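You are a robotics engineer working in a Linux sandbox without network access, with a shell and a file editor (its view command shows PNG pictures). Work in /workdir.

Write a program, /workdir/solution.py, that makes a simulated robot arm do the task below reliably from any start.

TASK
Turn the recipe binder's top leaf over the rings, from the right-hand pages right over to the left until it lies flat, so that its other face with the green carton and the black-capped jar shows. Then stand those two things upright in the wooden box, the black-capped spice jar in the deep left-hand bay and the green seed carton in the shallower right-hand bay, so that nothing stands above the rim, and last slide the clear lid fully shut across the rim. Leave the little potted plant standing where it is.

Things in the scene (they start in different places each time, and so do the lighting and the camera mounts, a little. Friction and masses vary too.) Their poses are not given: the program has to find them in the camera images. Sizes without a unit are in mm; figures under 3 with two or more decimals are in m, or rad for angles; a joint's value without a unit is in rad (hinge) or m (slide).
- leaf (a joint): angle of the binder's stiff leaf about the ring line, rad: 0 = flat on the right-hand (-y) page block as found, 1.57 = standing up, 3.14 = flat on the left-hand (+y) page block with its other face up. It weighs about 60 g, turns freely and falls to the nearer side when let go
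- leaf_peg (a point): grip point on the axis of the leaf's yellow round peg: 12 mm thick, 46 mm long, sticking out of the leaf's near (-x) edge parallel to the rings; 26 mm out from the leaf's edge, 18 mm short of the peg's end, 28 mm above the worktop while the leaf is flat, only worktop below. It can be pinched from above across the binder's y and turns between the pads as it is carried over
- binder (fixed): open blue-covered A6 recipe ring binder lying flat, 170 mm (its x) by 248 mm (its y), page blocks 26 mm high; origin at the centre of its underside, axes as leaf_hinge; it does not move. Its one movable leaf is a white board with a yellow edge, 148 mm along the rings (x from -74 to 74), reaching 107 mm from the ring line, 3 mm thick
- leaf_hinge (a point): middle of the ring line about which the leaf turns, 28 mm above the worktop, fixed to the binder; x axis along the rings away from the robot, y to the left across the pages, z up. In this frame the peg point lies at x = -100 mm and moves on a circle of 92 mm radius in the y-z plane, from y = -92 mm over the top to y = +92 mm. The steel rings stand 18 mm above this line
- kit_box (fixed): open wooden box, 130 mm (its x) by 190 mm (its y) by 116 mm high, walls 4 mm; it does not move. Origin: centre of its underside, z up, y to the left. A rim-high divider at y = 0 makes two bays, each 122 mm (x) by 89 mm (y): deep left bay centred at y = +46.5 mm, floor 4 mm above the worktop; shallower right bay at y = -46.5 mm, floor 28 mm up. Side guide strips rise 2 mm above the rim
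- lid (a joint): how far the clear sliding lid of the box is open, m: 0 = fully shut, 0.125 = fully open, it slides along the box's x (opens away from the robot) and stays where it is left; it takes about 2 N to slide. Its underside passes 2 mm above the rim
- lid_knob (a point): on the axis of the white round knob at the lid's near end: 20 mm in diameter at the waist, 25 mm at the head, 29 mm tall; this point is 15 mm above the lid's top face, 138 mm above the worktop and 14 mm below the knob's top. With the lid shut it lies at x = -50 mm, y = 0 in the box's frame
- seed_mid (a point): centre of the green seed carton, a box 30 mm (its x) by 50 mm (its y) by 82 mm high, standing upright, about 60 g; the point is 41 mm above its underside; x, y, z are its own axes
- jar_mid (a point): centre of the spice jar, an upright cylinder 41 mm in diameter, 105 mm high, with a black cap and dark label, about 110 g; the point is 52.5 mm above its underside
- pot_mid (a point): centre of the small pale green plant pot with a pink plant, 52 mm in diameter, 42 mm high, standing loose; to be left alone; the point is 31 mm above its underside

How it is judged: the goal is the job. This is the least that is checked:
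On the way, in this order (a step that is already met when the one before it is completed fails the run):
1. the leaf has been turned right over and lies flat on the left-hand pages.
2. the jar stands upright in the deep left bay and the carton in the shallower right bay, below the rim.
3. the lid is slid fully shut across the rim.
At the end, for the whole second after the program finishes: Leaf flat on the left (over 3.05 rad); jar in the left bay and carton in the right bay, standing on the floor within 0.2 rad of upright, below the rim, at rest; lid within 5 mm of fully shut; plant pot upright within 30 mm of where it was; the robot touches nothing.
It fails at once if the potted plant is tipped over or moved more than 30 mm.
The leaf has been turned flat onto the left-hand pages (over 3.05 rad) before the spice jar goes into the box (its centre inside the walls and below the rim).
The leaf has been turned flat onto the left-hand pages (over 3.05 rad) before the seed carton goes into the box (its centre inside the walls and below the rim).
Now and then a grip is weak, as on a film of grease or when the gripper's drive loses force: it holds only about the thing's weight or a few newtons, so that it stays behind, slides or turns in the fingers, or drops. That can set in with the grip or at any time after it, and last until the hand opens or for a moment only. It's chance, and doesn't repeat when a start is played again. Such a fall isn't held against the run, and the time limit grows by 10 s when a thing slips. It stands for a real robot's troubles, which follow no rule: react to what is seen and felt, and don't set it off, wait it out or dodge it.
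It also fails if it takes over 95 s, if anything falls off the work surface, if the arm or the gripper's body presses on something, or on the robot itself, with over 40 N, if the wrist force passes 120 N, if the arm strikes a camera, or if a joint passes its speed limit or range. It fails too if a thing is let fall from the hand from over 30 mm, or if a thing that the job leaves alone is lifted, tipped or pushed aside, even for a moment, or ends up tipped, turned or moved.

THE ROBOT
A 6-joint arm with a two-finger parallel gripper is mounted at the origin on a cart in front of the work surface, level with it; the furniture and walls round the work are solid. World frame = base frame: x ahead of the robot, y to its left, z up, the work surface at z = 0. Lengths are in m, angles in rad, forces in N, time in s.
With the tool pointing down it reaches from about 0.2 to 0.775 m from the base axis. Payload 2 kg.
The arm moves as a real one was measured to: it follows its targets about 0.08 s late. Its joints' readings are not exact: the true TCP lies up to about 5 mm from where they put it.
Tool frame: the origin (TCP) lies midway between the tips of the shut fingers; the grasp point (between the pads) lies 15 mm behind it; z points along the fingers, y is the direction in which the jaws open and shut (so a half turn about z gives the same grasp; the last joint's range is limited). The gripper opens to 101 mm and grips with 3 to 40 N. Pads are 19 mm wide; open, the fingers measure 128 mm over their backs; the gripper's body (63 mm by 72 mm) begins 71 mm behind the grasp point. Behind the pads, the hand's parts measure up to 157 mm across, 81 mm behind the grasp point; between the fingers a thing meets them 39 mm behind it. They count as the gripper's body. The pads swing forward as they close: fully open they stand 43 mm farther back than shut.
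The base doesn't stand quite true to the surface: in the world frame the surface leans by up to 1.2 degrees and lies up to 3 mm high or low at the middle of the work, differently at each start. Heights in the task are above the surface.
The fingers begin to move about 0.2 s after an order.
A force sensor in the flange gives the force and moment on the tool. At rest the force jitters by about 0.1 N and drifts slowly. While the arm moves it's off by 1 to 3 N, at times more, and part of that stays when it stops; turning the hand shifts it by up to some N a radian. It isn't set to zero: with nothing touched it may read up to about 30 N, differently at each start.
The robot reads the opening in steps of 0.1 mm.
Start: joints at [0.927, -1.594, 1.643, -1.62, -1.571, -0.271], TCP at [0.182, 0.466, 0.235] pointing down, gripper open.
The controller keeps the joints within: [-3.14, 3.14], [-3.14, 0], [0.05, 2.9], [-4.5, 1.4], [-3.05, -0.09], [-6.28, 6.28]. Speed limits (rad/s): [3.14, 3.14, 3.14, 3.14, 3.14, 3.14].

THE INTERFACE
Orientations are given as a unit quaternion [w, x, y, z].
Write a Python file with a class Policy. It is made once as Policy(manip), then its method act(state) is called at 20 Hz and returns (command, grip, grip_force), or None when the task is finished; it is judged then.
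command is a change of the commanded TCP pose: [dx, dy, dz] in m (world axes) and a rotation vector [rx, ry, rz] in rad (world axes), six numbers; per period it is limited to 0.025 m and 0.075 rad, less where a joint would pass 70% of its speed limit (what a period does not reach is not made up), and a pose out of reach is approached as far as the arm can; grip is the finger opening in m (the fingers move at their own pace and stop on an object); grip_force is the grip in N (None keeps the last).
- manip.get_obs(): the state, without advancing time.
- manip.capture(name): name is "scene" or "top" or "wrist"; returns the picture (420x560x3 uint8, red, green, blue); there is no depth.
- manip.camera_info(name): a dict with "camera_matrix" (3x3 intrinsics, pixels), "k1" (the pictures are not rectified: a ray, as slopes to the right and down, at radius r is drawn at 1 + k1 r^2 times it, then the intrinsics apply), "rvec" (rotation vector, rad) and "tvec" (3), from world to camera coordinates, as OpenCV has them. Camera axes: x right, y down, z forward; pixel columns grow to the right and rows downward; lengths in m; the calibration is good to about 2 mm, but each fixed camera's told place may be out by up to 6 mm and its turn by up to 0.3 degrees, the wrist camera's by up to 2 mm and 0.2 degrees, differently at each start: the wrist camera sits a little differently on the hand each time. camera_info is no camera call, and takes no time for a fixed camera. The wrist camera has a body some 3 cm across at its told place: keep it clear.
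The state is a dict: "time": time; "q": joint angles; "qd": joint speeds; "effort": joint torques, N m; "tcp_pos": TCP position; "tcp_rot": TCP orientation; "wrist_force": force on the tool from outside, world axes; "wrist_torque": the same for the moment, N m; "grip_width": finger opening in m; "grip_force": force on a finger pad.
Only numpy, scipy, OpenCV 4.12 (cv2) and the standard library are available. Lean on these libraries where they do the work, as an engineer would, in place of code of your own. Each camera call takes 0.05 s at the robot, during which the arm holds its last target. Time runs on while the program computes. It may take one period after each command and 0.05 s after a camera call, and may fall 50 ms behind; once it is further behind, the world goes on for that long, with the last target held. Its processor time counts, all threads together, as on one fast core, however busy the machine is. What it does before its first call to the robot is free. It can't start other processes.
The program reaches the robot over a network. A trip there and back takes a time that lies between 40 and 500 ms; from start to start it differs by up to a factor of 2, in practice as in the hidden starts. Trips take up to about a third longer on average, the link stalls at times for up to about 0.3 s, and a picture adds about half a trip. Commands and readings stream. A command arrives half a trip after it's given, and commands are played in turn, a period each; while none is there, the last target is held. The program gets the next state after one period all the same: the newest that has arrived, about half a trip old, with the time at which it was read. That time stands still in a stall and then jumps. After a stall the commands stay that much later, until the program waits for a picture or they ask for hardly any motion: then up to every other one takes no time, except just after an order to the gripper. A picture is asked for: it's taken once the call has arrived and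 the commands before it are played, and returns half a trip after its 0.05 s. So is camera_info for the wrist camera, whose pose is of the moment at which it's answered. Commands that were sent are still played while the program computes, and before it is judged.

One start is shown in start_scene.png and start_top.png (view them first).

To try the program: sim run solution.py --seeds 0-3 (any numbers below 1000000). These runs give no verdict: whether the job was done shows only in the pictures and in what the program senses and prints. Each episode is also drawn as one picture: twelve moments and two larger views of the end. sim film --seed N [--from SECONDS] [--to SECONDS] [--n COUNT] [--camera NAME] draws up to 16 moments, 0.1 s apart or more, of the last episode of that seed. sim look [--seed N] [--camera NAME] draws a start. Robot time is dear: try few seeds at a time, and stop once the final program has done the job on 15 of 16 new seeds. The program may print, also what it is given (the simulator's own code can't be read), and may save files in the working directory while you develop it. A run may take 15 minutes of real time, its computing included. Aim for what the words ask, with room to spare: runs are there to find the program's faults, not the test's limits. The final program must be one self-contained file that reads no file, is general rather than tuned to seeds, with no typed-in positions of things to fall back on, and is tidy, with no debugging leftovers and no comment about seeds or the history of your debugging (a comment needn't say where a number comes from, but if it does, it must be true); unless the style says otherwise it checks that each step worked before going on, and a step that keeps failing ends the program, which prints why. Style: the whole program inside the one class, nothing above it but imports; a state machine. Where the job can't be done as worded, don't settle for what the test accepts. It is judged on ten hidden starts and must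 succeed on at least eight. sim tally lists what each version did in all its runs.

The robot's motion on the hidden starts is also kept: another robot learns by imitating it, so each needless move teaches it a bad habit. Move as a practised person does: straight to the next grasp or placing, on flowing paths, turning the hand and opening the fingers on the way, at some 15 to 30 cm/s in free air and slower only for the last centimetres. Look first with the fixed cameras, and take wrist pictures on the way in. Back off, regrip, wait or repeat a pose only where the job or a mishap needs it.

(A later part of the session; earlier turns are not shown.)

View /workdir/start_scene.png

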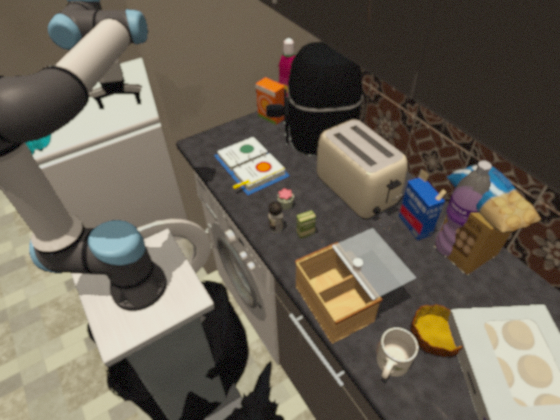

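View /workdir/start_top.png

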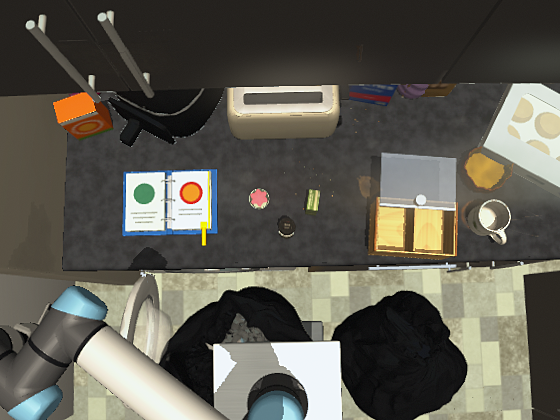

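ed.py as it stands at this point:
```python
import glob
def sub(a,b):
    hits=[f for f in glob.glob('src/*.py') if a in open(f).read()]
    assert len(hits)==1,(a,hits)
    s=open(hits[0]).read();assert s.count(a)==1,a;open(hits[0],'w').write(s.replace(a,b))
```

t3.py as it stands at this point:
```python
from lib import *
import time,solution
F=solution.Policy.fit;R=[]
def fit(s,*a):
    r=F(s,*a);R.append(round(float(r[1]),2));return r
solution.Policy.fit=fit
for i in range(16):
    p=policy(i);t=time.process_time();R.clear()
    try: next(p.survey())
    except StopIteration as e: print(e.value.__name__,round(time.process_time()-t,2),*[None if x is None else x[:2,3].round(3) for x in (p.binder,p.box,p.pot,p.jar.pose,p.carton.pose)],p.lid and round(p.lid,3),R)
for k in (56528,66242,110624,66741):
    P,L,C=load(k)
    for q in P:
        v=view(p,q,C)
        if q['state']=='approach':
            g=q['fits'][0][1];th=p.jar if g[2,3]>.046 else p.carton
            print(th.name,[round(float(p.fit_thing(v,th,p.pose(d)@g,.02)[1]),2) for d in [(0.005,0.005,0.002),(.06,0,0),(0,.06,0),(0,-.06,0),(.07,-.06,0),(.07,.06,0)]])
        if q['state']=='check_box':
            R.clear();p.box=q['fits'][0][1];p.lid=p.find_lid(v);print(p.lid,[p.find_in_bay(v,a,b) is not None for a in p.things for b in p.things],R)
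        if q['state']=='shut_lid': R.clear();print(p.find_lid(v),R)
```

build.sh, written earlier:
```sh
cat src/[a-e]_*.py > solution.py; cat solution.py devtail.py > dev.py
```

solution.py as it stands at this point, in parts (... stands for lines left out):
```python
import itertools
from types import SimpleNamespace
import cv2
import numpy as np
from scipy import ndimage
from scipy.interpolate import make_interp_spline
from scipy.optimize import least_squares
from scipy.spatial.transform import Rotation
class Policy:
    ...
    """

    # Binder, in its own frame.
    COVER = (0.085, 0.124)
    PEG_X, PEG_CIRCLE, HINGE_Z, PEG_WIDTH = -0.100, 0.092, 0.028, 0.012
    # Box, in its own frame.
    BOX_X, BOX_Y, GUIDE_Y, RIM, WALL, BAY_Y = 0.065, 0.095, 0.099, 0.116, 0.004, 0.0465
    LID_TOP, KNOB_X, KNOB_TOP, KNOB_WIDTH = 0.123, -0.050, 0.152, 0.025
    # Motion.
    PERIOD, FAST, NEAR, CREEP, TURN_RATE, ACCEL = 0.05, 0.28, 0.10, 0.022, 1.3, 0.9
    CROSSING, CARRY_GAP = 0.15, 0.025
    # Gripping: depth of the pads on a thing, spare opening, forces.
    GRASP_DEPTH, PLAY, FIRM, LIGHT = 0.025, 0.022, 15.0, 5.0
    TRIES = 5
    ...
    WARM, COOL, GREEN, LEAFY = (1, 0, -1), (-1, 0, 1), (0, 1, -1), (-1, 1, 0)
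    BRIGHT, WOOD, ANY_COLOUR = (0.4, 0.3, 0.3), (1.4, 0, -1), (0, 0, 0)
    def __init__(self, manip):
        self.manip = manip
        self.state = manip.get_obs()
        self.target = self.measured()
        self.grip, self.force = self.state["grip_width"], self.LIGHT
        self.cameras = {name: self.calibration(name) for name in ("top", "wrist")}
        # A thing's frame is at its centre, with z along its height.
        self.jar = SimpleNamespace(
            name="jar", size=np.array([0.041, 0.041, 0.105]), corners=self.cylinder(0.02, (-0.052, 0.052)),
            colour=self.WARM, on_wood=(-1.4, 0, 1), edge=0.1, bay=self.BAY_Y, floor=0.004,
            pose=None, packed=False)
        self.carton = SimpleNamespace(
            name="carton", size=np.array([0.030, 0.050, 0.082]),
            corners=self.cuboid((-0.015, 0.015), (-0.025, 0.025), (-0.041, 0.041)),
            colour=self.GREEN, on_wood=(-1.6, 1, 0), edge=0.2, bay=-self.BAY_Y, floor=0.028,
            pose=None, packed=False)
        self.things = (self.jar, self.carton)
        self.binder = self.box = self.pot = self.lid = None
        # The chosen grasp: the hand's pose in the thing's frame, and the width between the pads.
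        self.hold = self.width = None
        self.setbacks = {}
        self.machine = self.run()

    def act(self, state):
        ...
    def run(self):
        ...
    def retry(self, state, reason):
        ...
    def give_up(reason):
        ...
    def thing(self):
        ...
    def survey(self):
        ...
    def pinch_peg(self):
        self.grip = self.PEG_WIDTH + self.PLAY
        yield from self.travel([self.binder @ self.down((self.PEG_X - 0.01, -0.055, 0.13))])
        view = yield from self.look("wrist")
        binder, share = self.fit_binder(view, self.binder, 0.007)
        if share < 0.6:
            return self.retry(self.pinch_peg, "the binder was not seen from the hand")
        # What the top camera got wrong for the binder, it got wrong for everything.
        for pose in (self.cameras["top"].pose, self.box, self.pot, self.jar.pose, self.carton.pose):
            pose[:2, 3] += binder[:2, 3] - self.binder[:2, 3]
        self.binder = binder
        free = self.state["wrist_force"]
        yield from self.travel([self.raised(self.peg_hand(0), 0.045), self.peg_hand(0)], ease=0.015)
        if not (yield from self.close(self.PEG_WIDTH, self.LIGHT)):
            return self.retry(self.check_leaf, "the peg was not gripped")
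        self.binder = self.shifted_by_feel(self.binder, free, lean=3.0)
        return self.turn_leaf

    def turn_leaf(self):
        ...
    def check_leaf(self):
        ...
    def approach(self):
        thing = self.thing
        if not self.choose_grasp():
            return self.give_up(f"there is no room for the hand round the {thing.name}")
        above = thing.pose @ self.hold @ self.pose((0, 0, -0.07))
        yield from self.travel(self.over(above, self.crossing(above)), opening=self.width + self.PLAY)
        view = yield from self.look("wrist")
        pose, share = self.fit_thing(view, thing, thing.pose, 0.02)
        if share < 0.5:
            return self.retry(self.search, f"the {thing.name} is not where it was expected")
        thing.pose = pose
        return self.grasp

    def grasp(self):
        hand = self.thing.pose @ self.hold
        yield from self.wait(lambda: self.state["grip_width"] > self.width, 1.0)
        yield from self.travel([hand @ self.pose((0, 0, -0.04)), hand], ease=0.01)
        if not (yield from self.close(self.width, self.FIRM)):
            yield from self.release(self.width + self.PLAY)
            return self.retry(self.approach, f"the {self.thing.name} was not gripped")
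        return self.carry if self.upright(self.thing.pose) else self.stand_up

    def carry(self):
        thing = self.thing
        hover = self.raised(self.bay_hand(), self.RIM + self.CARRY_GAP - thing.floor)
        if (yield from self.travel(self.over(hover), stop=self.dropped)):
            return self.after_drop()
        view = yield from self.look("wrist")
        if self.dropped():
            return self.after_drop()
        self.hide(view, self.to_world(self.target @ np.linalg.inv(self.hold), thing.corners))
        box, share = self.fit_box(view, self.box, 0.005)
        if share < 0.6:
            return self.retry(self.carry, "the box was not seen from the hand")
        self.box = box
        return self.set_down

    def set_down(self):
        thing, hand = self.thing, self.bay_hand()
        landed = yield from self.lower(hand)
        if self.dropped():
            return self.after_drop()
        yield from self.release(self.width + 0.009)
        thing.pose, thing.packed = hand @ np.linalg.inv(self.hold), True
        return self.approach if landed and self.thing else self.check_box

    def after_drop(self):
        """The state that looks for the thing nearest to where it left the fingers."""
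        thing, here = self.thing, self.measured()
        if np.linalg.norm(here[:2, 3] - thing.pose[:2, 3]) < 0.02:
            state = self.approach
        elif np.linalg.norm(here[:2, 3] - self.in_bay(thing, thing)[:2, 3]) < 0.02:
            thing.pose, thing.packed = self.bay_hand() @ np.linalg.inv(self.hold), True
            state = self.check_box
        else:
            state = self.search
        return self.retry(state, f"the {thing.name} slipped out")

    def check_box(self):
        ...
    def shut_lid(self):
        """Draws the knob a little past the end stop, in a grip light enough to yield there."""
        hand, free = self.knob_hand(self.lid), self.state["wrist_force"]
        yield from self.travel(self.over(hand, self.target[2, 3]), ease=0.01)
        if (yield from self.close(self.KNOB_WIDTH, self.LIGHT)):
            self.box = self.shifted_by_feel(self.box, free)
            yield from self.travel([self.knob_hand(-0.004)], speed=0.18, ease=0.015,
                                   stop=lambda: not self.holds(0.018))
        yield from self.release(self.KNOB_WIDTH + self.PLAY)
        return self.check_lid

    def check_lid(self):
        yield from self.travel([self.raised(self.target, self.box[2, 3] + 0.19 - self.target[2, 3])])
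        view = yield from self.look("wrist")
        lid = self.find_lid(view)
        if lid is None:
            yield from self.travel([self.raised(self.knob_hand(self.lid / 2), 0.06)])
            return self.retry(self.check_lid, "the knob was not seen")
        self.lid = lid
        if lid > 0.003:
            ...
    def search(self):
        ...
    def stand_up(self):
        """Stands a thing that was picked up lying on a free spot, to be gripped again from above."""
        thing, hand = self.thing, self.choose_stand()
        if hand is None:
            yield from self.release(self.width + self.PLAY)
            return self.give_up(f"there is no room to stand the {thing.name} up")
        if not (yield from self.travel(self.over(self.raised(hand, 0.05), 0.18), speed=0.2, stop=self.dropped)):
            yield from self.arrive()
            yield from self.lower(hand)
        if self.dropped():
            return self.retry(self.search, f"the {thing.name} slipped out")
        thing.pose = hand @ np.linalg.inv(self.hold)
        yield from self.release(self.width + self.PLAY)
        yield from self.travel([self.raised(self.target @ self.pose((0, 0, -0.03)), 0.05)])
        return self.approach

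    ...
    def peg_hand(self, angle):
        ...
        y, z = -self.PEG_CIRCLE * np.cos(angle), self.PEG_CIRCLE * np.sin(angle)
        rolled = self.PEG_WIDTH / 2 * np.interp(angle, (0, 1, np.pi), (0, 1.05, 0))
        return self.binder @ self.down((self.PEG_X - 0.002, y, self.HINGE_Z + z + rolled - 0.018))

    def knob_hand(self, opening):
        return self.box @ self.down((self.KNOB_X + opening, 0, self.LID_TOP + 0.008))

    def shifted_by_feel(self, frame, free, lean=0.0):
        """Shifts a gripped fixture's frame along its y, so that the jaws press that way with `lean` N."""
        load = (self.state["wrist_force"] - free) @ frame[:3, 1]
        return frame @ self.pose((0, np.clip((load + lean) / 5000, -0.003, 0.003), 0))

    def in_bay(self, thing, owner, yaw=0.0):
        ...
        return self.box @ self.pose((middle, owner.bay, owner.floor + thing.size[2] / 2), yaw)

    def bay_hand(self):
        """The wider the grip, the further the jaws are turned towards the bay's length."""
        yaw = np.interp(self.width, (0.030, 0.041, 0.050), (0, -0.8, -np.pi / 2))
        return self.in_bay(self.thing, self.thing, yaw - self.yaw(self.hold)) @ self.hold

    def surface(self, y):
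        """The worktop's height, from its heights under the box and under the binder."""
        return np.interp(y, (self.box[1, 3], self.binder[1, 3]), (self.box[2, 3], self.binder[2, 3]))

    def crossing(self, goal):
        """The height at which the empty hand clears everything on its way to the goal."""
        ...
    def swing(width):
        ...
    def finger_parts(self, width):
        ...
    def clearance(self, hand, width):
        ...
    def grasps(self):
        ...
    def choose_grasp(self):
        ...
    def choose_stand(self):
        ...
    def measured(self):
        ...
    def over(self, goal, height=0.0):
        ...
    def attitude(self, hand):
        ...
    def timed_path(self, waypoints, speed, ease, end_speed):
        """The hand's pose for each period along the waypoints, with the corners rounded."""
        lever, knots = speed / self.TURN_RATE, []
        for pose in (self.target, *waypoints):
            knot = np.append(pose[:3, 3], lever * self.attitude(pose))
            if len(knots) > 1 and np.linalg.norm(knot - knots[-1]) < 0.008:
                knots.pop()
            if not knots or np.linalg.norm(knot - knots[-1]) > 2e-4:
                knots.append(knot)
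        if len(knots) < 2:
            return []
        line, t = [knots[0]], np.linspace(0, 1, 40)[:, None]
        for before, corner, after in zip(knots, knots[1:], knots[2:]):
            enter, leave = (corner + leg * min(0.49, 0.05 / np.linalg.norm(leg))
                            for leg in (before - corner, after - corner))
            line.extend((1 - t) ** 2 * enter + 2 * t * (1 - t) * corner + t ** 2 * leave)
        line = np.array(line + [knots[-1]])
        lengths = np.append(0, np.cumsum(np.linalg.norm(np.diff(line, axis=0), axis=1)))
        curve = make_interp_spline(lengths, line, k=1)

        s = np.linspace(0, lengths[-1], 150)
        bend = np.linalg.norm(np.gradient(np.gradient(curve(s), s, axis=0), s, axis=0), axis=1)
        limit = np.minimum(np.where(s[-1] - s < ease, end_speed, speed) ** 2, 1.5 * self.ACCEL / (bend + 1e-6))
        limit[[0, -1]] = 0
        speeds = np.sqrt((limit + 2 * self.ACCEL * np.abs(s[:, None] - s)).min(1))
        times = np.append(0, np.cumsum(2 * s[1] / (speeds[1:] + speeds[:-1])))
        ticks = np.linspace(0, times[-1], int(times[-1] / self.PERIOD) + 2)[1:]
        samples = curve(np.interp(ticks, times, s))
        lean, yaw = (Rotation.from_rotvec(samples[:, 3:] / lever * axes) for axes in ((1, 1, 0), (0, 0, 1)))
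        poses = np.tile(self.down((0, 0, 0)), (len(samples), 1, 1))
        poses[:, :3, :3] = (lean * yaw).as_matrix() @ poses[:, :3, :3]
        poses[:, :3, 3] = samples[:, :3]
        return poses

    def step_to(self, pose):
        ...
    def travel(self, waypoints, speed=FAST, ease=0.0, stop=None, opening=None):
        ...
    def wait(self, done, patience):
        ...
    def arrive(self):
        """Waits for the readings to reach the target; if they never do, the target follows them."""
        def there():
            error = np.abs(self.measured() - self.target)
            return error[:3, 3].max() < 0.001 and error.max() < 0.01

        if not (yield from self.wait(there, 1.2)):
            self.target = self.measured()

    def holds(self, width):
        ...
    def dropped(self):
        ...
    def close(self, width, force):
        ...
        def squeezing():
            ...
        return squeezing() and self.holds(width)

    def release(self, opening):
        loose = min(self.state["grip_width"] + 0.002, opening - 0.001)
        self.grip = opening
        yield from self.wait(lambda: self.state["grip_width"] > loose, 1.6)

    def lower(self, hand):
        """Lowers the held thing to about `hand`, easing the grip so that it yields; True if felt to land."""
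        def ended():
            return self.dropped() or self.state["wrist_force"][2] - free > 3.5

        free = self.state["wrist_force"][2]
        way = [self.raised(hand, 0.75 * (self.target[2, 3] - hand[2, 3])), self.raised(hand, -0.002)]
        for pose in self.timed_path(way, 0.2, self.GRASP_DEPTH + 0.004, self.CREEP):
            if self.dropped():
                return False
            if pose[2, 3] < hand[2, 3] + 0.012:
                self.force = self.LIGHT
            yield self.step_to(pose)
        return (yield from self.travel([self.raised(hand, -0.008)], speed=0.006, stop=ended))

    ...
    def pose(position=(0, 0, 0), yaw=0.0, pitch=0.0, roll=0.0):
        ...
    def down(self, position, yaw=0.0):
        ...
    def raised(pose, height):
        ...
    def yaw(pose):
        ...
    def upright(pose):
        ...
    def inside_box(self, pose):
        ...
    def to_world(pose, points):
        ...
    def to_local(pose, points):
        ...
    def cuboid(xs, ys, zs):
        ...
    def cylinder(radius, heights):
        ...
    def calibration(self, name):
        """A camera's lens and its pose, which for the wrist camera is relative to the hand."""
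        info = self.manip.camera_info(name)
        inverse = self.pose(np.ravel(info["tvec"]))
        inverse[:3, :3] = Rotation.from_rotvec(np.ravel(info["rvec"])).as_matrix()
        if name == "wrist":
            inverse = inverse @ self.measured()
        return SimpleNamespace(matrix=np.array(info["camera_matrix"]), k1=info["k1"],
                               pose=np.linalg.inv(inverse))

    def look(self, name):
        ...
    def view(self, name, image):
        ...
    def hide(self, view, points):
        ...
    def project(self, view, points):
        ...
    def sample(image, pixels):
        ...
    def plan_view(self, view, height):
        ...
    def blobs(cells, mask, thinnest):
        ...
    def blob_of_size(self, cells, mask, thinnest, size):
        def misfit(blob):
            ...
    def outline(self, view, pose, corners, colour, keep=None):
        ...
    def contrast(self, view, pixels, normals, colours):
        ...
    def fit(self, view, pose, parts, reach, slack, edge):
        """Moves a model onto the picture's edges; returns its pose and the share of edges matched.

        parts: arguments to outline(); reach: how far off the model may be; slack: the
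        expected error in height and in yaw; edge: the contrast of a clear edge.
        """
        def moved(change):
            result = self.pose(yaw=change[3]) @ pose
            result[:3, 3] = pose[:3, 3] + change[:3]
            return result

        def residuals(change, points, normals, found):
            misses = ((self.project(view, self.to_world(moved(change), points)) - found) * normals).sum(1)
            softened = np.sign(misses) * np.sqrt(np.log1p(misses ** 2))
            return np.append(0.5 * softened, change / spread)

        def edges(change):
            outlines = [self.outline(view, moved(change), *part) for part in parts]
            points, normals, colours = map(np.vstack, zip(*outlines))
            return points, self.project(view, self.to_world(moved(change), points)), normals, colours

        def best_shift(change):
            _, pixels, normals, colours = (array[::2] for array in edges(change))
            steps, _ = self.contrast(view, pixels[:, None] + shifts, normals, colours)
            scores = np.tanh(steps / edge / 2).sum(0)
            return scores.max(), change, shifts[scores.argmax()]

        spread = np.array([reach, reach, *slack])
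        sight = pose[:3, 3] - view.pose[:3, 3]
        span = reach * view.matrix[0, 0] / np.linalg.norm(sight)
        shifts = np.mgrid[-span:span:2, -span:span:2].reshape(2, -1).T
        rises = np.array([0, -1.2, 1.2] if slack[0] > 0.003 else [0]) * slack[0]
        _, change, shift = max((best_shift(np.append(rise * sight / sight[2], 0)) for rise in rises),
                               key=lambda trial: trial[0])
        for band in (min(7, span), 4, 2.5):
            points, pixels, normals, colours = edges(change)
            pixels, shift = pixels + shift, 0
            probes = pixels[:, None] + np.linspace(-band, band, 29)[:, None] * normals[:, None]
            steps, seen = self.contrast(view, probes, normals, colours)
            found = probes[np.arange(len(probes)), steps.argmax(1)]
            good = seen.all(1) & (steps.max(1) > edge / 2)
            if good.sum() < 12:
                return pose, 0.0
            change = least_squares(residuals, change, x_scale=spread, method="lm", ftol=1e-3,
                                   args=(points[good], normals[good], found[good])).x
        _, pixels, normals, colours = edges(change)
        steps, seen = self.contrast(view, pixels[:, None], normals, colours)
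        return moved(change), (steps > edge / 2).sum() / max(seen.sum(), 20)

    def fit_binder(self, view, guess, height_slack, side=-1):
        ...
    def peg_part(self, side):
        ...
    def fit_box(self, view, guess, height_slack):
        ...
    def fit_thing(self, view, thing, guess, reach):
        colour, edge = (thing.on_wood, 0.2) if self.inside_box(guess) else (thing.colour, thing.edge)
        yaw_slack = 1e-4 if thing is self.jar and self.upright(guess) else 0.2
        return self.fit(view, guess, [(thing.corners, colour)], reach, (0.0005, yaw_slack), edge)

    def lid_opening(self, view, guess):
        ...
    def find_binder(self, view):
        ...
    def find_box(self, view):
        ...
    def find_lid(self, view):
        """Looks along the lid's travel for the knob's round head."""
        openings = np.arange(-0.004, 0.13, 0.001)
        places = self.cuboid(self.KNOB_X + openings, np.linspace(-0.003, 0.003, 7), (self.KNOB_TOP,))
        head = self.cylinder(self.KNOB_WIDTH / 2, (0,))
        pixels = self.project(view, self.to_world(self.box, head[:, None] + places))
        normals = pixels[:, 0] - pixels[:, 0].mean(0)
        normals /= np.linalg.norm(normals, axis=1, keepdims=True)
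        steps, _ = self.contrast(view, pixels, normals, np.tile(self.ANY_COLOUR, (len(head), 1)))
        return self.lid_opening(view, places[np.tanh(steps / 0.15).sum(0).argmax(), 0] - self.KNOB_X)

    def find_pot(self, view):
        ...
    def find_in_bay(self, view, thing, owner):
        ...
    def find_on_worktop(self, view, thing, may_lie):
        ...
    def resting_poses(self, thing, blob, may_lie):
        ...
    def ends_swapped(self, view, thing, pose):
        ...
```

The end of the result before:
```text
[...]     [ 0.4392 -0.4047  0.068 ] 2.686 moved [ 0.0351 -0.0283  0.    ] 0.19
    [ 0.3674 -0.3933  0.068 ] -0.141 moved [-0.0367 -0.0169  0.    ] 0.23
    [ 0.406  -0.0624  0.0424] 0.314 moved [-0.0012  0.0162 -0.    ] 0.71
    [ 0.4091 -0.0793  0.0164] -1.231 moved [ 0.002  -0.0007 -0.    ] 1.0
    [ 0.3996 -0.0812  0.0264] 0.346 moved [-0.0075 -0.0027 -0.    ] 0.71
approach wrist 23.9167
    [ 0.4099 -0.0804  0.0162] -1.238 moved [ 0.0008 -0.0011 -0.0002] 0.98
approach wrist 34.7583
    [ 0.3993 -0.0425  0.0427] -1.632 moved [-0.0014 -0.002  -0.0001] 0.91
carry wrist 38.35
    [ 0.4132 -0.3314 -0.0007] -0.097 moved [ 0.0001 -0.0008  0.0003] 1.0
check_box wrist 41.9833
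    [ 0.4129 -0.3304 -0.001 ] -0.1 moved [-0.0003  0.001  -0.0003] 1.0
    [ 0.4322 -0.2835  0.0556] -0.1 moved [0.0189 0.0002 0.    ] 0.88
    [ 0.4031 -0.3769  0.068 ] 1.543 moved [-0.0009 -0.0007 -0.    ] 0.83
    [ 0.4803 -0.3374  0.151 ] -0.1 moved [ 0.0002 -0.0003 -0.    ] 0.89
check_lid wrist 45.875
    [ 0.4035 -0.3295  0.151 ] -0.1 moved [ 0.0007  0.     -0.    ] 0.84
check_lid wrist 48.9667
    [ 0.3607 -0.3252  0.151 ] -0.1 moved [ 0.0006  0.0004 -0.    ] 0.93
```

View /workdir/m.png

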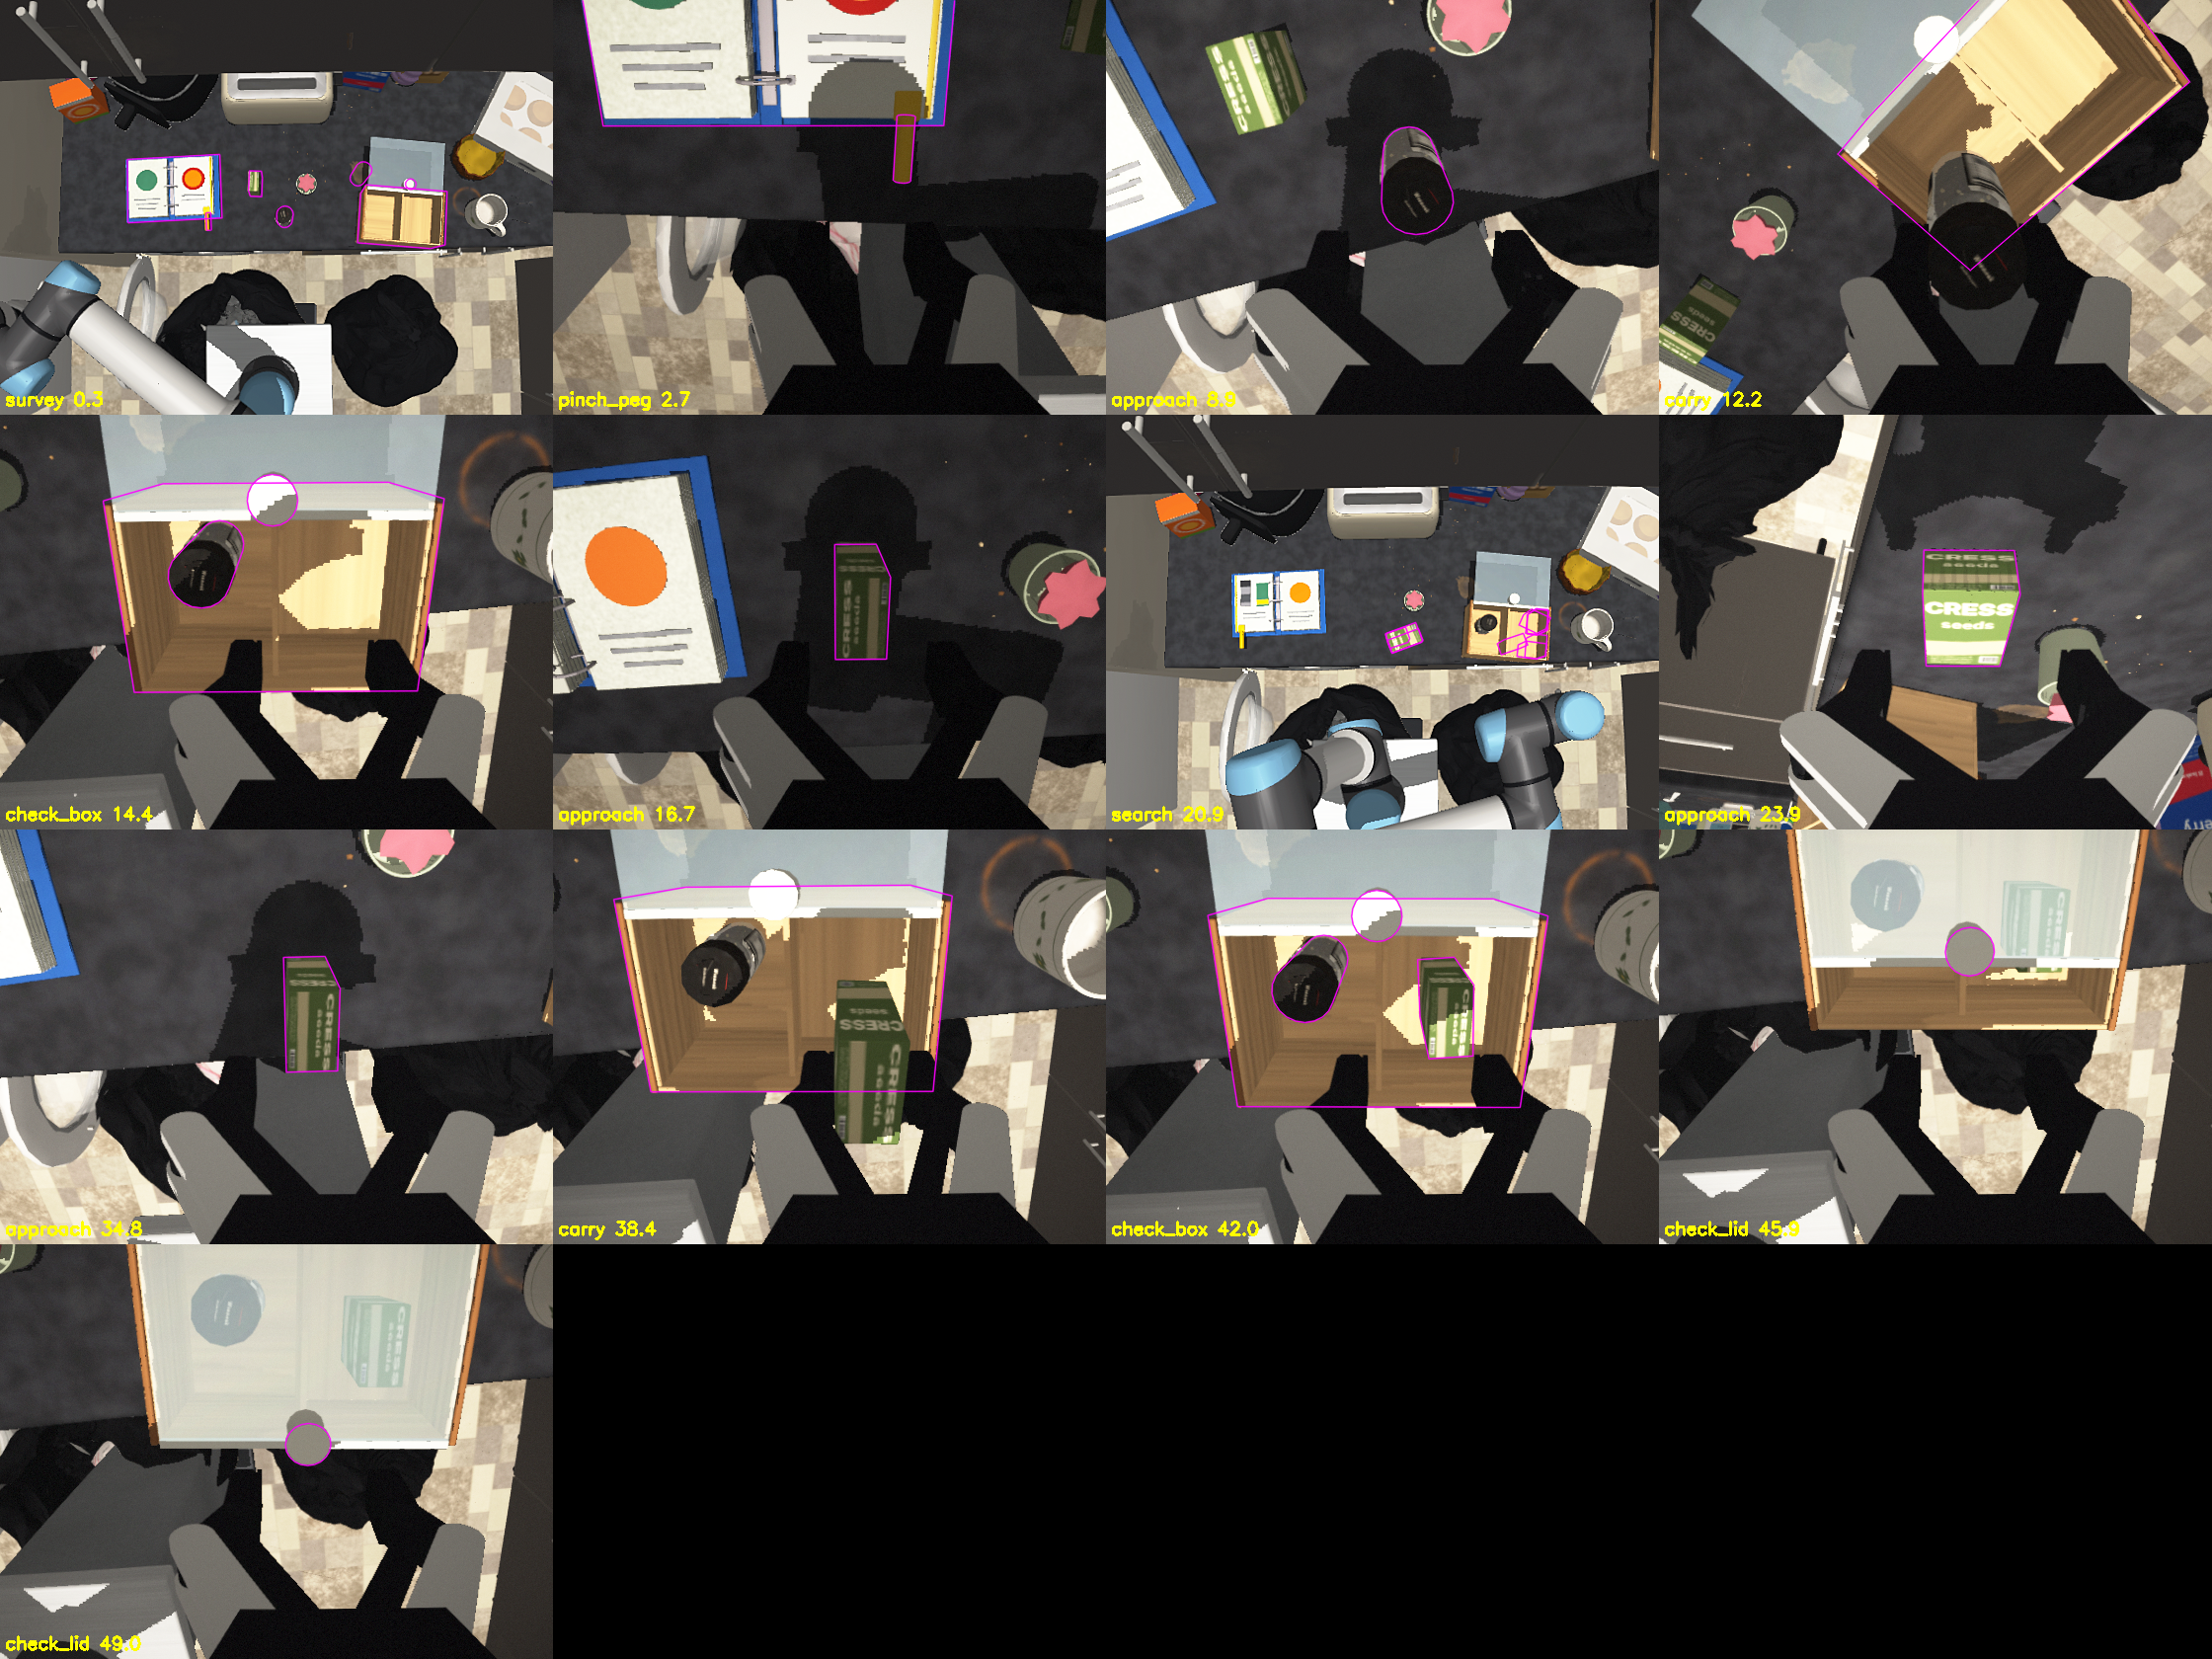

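```bash
cd /workdir; python3 - <<'E'
from ed import sub
sub('''        steps, seen = self.contrast(view, pixels[:, None], normals, colours)
        return moved(change), (steps > edge / 2).sum() / max(seen.sum(), 20)''','''        steps, seen = self.contrast(view, pixels[:, None], normals, colours)
        matched = seen & (ndimage.median_filter(steps, (5, 1)) > edge / 2)
        return moved(change), matched.sum() / max(seen.sum(), 20)''')
sub('''        yaw_slack = 1e-4 if''','''        if view.name == "wrist":
            edge *= 0.7  # The hand's shadow dulls the colours.
        yaw_slack = 1e-4 if''')
sub('''SimpleNamespace(matrix=np.array(info["camera_matrix"]), k1''','''SimpleNamespace(name=name, matrix=np.array(info["camera_matrix"]), k1''')
sub('''        thing = self.thing
        if not self.choose_grasp():''','''        thing = self.thing
        if not self.inside_box(thing.pose):
            thing.pose[2, 3] = self.surface(thing.pose[1, 3]) + np.abs(thing.pose[2, :3]) @ thing.size / 2
        if not self.choose_grasp():''')
sub('''        if share < 0.5:
            return self.retry(self.search''','''        if share < (0.45 if thing is self.jar else 0.65):
            return self.retry(self.search''')
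sub('''            yield from self.release(self.width + self.PLAY)
            return self.retry(self.approach, f"the {self.thing.name} was not gripped")''','''            state = self.search if self.dropped() else self.approach
            yield from self.release(self.width + self.PLAY)
            return self.retry(state, f"the {self.thing.name} was not gripped firmly")''')
sub('''        return self.carry if self.upright(self.thing.pose) else self.stand_up

    def carry(self):
        thing = self.thing
        hover = self.raised(self.bay_hand(), self.RIM + self.CARRY_GAP - thing.floor)
        if (yield from self.travel(self.over(hover), stop=self.dropped)):''','''        if not self.upright(self.thing.pose):
            return self.stand_up
        return self.set_down if self.box_measured else self.measure_box

    def measure_box(self):
        """Carries the first thing to above its bay, and takes the box's pose from there."""
        if (yield from self.travel(self.way_to_bay(), stop=self.dropped)):''')
sub("np.linalg.inv(self.hold), thing.corners))","np.linalg.inv(self.hold), self.thing.corners))")
sub('''            return self.retry(self.carry, "the box was not seen from the hand")
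        self.box = box''','''            return self.retry(self.measure_box, "the box was not seen from the hand")
        self.box, self.box_measured = box, True''')
sub("landed = yield from self.lower(hand)","landed = yield from self.lower(hand, self.way_to_bay())")
sub("            state = self.approach\n        elif","            state, self.grip = self.approach, self.width + self.PLAY\n        elif")
sub('''        self.setbacks = {}
''','''        self.box_measured = False
        self.rest_force = self.state["wrist_force"]
        self.setbacks = {}
''')
sub('''    def surface(''','''    def way_to_bay(self):
        hover = self.raised(self.bay_hand(), self.RIM + self.CARRY_GAP - self.thing.floor)
        if np.linalg.norm(hover[:3, 3] - self.target[:3, 3]) < 0.02:
            return [self.raised(hover, -self.CARRY_GAP)]
        return self.over(hover)

    def surface(''')
sub('''        free = self.state["wrist_force"]
        yield from self.travel([self.raised(self.peg''','''        yield from self.travel([self.raised(self.peg''')
sub("self.binder, free, lean","self.binder, lean")
sub("(self.box, free)","(self.box)")
sub("frame, free, lean","frame, lean")
sub('''["wrist_force"] - free) @''','''["wrist_force"] - self.rest_force) @''')
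sub('''        hand, free = self.knob_hand(self.lid), self.state["wrist_force"]
        yield from self.travel(self.over(hand, self.target[2, 3]), ease=0.01)
        if (yield from self.close(self.KNOB_WIDTH, self.LIGHT)):
            self.box = self.shifted_by_feel(self.box)
            yield from self.travel([self.knob_hand(-0.004)], speed=0.18, ease=0.015,
                                   stop=lambda: not self.holds(0.018))
        yield from self.release(self.KNOB_WIDTH + self.PLAY)
        return self.check_lid

    def check_lid(self):
        yield from self.travel([self.raised(self.target, self.box[2, 3] + 0.19 - self.target[2, 3])])
        view = yield from self.look("wrist")
        lid = self.find_lid(view)
        if lid is None:
            yield from self.travel([self.raised(self.knob_hand(self.lid / 2), 0.06)])
            return self.retry(self.check_lid, "the knob was not seen")
        self.lid = lid
        if lid > 0.003:''','''        yield from self.travel(self.over(self.knob_hand(self.lid), self.target[2, 3]), ease=0.01)
        if (yield from self.close(self.KNOB_WIDTH, self.LIGHT)):
            self.box = self.shifted_by_feel(self.box)
            slipped = yield from self.travel([self.knob_hand(-0.004)], speed=0.18, ease=0.015,
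                                             stop=lambda: not self.holds(self.KNOB_WAIST))
            self.lid = self.lid / 2 if slipped else 0.0
        yield from self.release(self.KNOB_WIDTH + self.PLAY)
        return self.check_lid

    def check_lid(self):
        """Lifts the hand off the knob and sees from there whether the lid is shut."""
        yield from self.travel(self.over(self.raised(self.knob_hand(self.lid), 0.06)))
        view = yield from self.look("wrist")
        self.lid = self.find_lid(view)
        if self.lid is None:
            self.lid = self.LID_TRAVEL / 2
            return self.retry(self.check_lid, "the knob was not seen")
        if self.lid > 0.003:''')
sub("LID_TOP, KNOB_X, KNOB_TOP, KNOB_WIDTH = 0.123, -0.050, 0.152, 0.025","LID_TOP, LID_TRAVEL = 0.123, 0.125\n    KNOB_X, KNOB_TOP, KNOB_WIDTH, KNOB_WAIST = -0.050, 0.152, 0.025, 0.020")
sub("np.arange(-0.004, 0.13, 0.001)","np.arange(-0.004, self.LID_TRAVEL + 0.005, 0.001)")
sub('''            self.target = self.measured()

    def holds''','''            self.target = self.measured()
        self.rest_force = self.state["wrist_force"]

    def holds''')
sub("def lower(self, hand):","def lower(self, hand, via=()):")
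sub('''[2] - free > 3.5

        free = self.state["wrist_force"][2]
        way = [self.raised(hand, 0.75 * (self.target[2, 3] - hand[2, 3])), self.raised(hand, -0.002)]
        for pose in self.timed_path(way, 0.2,''','''[2] - self.rest_force[2] > 3

        way = [*via, self.raised(hand, -0.002)]
        for pose in self.timed_path(way, self.FAST,''')
sub("np.linspace(0, 1, 40)","np.linspace(0, 1, 120)")
sub("s = np.linspace(0, lengths[-1], 150)","s = np.linspace(0, lengths[-1], 30 + int(lengths[-1] / 0.0015))")
E
sed -i "s/=='carry'/=='measure_box'/g" td.py; sh build.sh; python3 t3.py 2>&1| grep -E "^(jar|cart|pinch|surv)" | cut -c1-20,100-220; sim run dev.py --seeds 5-10 | tee out
```

```text
pinch_peg 0.15 [0.52.0, 1.0, 1.0, 1.0, 0.47, 1.0]
pinch_peg 0.15 [0.50.0, 1.0, 1.0, 1.0, 0.67, 1.0]
pinch_peg 0.15 [0.51.0, 1.0, 1.0, 1.0, 0.42, 1.0]
pinch_peg 0.16 [0.510, 1.0, 0.97, 1.0, 0.59, 0.46, 1.0]
pinch_peg 0.17 [0.52.0, 1.0, 1.0, 1.0, 0.61, 0.44, 1.0, 0.18]
pinch_peg 0.16 [0.52.0, 1.0, 1.0, 1.0, 0.72, 0.4, 1.0]
pinch_peg 0.16 [0.52.0, 1.0, 1.0, 1.0, 0.23, 0.43, 1.0]
pinch_peg 0.16 [0.52.0, 1.0, 1.0, 1.0, 0.3, 1.0, 0.0]
pinch_peg 0.18 [0.51.0, 1.0, 1.0, 1.0, 0.48, 0.24, 0.46, 0.46, 1.0]
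pinch_peg 0.16 [0.53.0, 1.0, 1.0, 1.0, 0.69, 0.43, 1.0]
pinch_peg 0.15 [0.5 .0, 1.0, 1.0, 1.0, 0.43, 1.0]
pinch_peg 0.14 [0.53.0, 1.0, 1.0, 1.0, 1.0]
pinch_peg 0.15 [0.51.0, 1.0, 1.0, 1.0, 0.67, 0.43, 1.0]
pinch_peg 0.16 [0.52.0, 1.0, 1.0, 1.0, 0.4, 0.5, 1.0]
pinch_peg 0.16 [0.53.0, 1.0, 1.0, 1.0, 0.29, 0.13, 1.0]
pinch_peg 0.21 [0.52.0, 1.0, 1.0, 1.0, 0.5, 0.57, 0.66, 0.17, 0.44, 0.32, 1.0, 0.44, 0.26]
seed 5: ran (31.04 s, 0.2 s of it while the program computed)
  peaks (forces smoothed over 0.04 s; joint_speed as a share of its limit): {'wrist_N': 21.03, 'joint_speed': 0.23}
  printed:
    key 98138
    Done: leaf turned, jar and carton packed, lid shut.
    survey 0.1, pinch_peg 0.6, turn_leaf 4.5, approach 6.9, grasp 10.0, measure_box 11.2, set_down 13.3, approach 16.0, grasp 18.6, set_down 19.8, check_box 24.3, shut_lid 25.7, check_lid 28.6
seed 6: ran (31.15 s, 0.16 s of it while the program computed)
  peaks (forces smoothed over 0.04 s; joint_speed as a share of its limit): {'wrist_N': 12.11, 'joint_speed': 0.25}
  printed:
    key 176216
    Done: leaf turned, jar and carton packed, lid shut.
    survey 0.1, pinch_peg 0.5, turn_leaf 4.7, approach 7.1, grasp 10.0, measure_box 11.2, set_down 13.3, approach 16.5, grasp 18.7, set_down 20.0, check_box 24.3, shut_lid 25.8, check_lid 28.7
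seed 7: ran (28.99 s, 0.14 s of it while the program computed)
  peaks (forces smoothed over 0.04 s; joint_speed as a share of its limit): {'wrist_N': 19.43, 'joint_speed': 0.25}
  printed:
    key 941354
    Done: leaf turned, jar and carton packed, lid shut.
    survey 0.1, pinch_peg 0.4, turn_leaf 4.2, approach 6.5, grasp 9.1, measure_box 10.3, set_down 12.7, approach 15.3, grasp 17.3, set_down 18.5, check_box 22.5, shut_lid 23.8, check_lid 26.7
seed 8: ran (30.94 s, 0.16 s of it while the program computed)
  peaks (forces smoothed over 0.04 s; joint_speed as a share of its limit): {'wrist_N': 14.84, 'joint_speed': 0.24}
  printed:
    key 163714
    Done: leaf turned, jar and carton packed, lid shut.
    survey 0.1, pinch_peg 0.5, turn_leaf 4.5, approach 6.9, grasp 9.7, measure_box 11.0, set_down 13.3, approach 16.6, grasp 18.6, set_down 19.8, check_box 24.1, shut_lid 25.5, check_lid 28.5
seed 9: ran (29.91 s, 0.12 s of it while the program computed)
  peaks (forces smoothed over 0.04 s; joint_speed as a share of its limit): {'wrist_N': 13.29, 'joint_speed': 0.3}
  printed:
    key 204442
    Done: leaf turned, jar and carton packed, lid shut.
    survey 0.1, pinch_peg 0.5, turn_leaf 4.5, approach 6.9, grasp 9.8, measure_box 11.0, set_down 13.0, approach 15.7, grasp 17.6, set_down 18.8, check_box 23.1, shut_lid 24.5, check_lid 27.4
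seed 10: ran (31.31 s, 0.15 s of it while the program computed)
  peaks (forces smoothed over 0.04 s; joint_speed as a share of its limit): {'wrist_N': 12.59, 'joint_speed': 0.23}
  printed:
    key 220247
    Done: leaf turned, jar and carton packed, lid shut.
    survey 0.1, pinch_peg 0.4, turn_leaf 4.5, approach 7.1, grasp 10.0, measure_box 11.4, set_down 13.6, approach 16.2, grasp 18.6, set_down 19.9, check_box 24.4, shut_lid 25.7, check_lid 28.8
seed 5 drawn, picture: /workdir/pics/film_33_5.png
seed 6 drawn, picture: /workdir/pics/film_33_6.png
seed 7 drawn, picture: /workdir/pics/film_33_7.png
seed 8 drawn, picture: /workdir/pics/film_33_8.png
seed 9 drawn, picture: /workdir/pics/film_33_9.png
seed 10 drawn, picture: /workdir/pics/film_33_10.png
6 run
```

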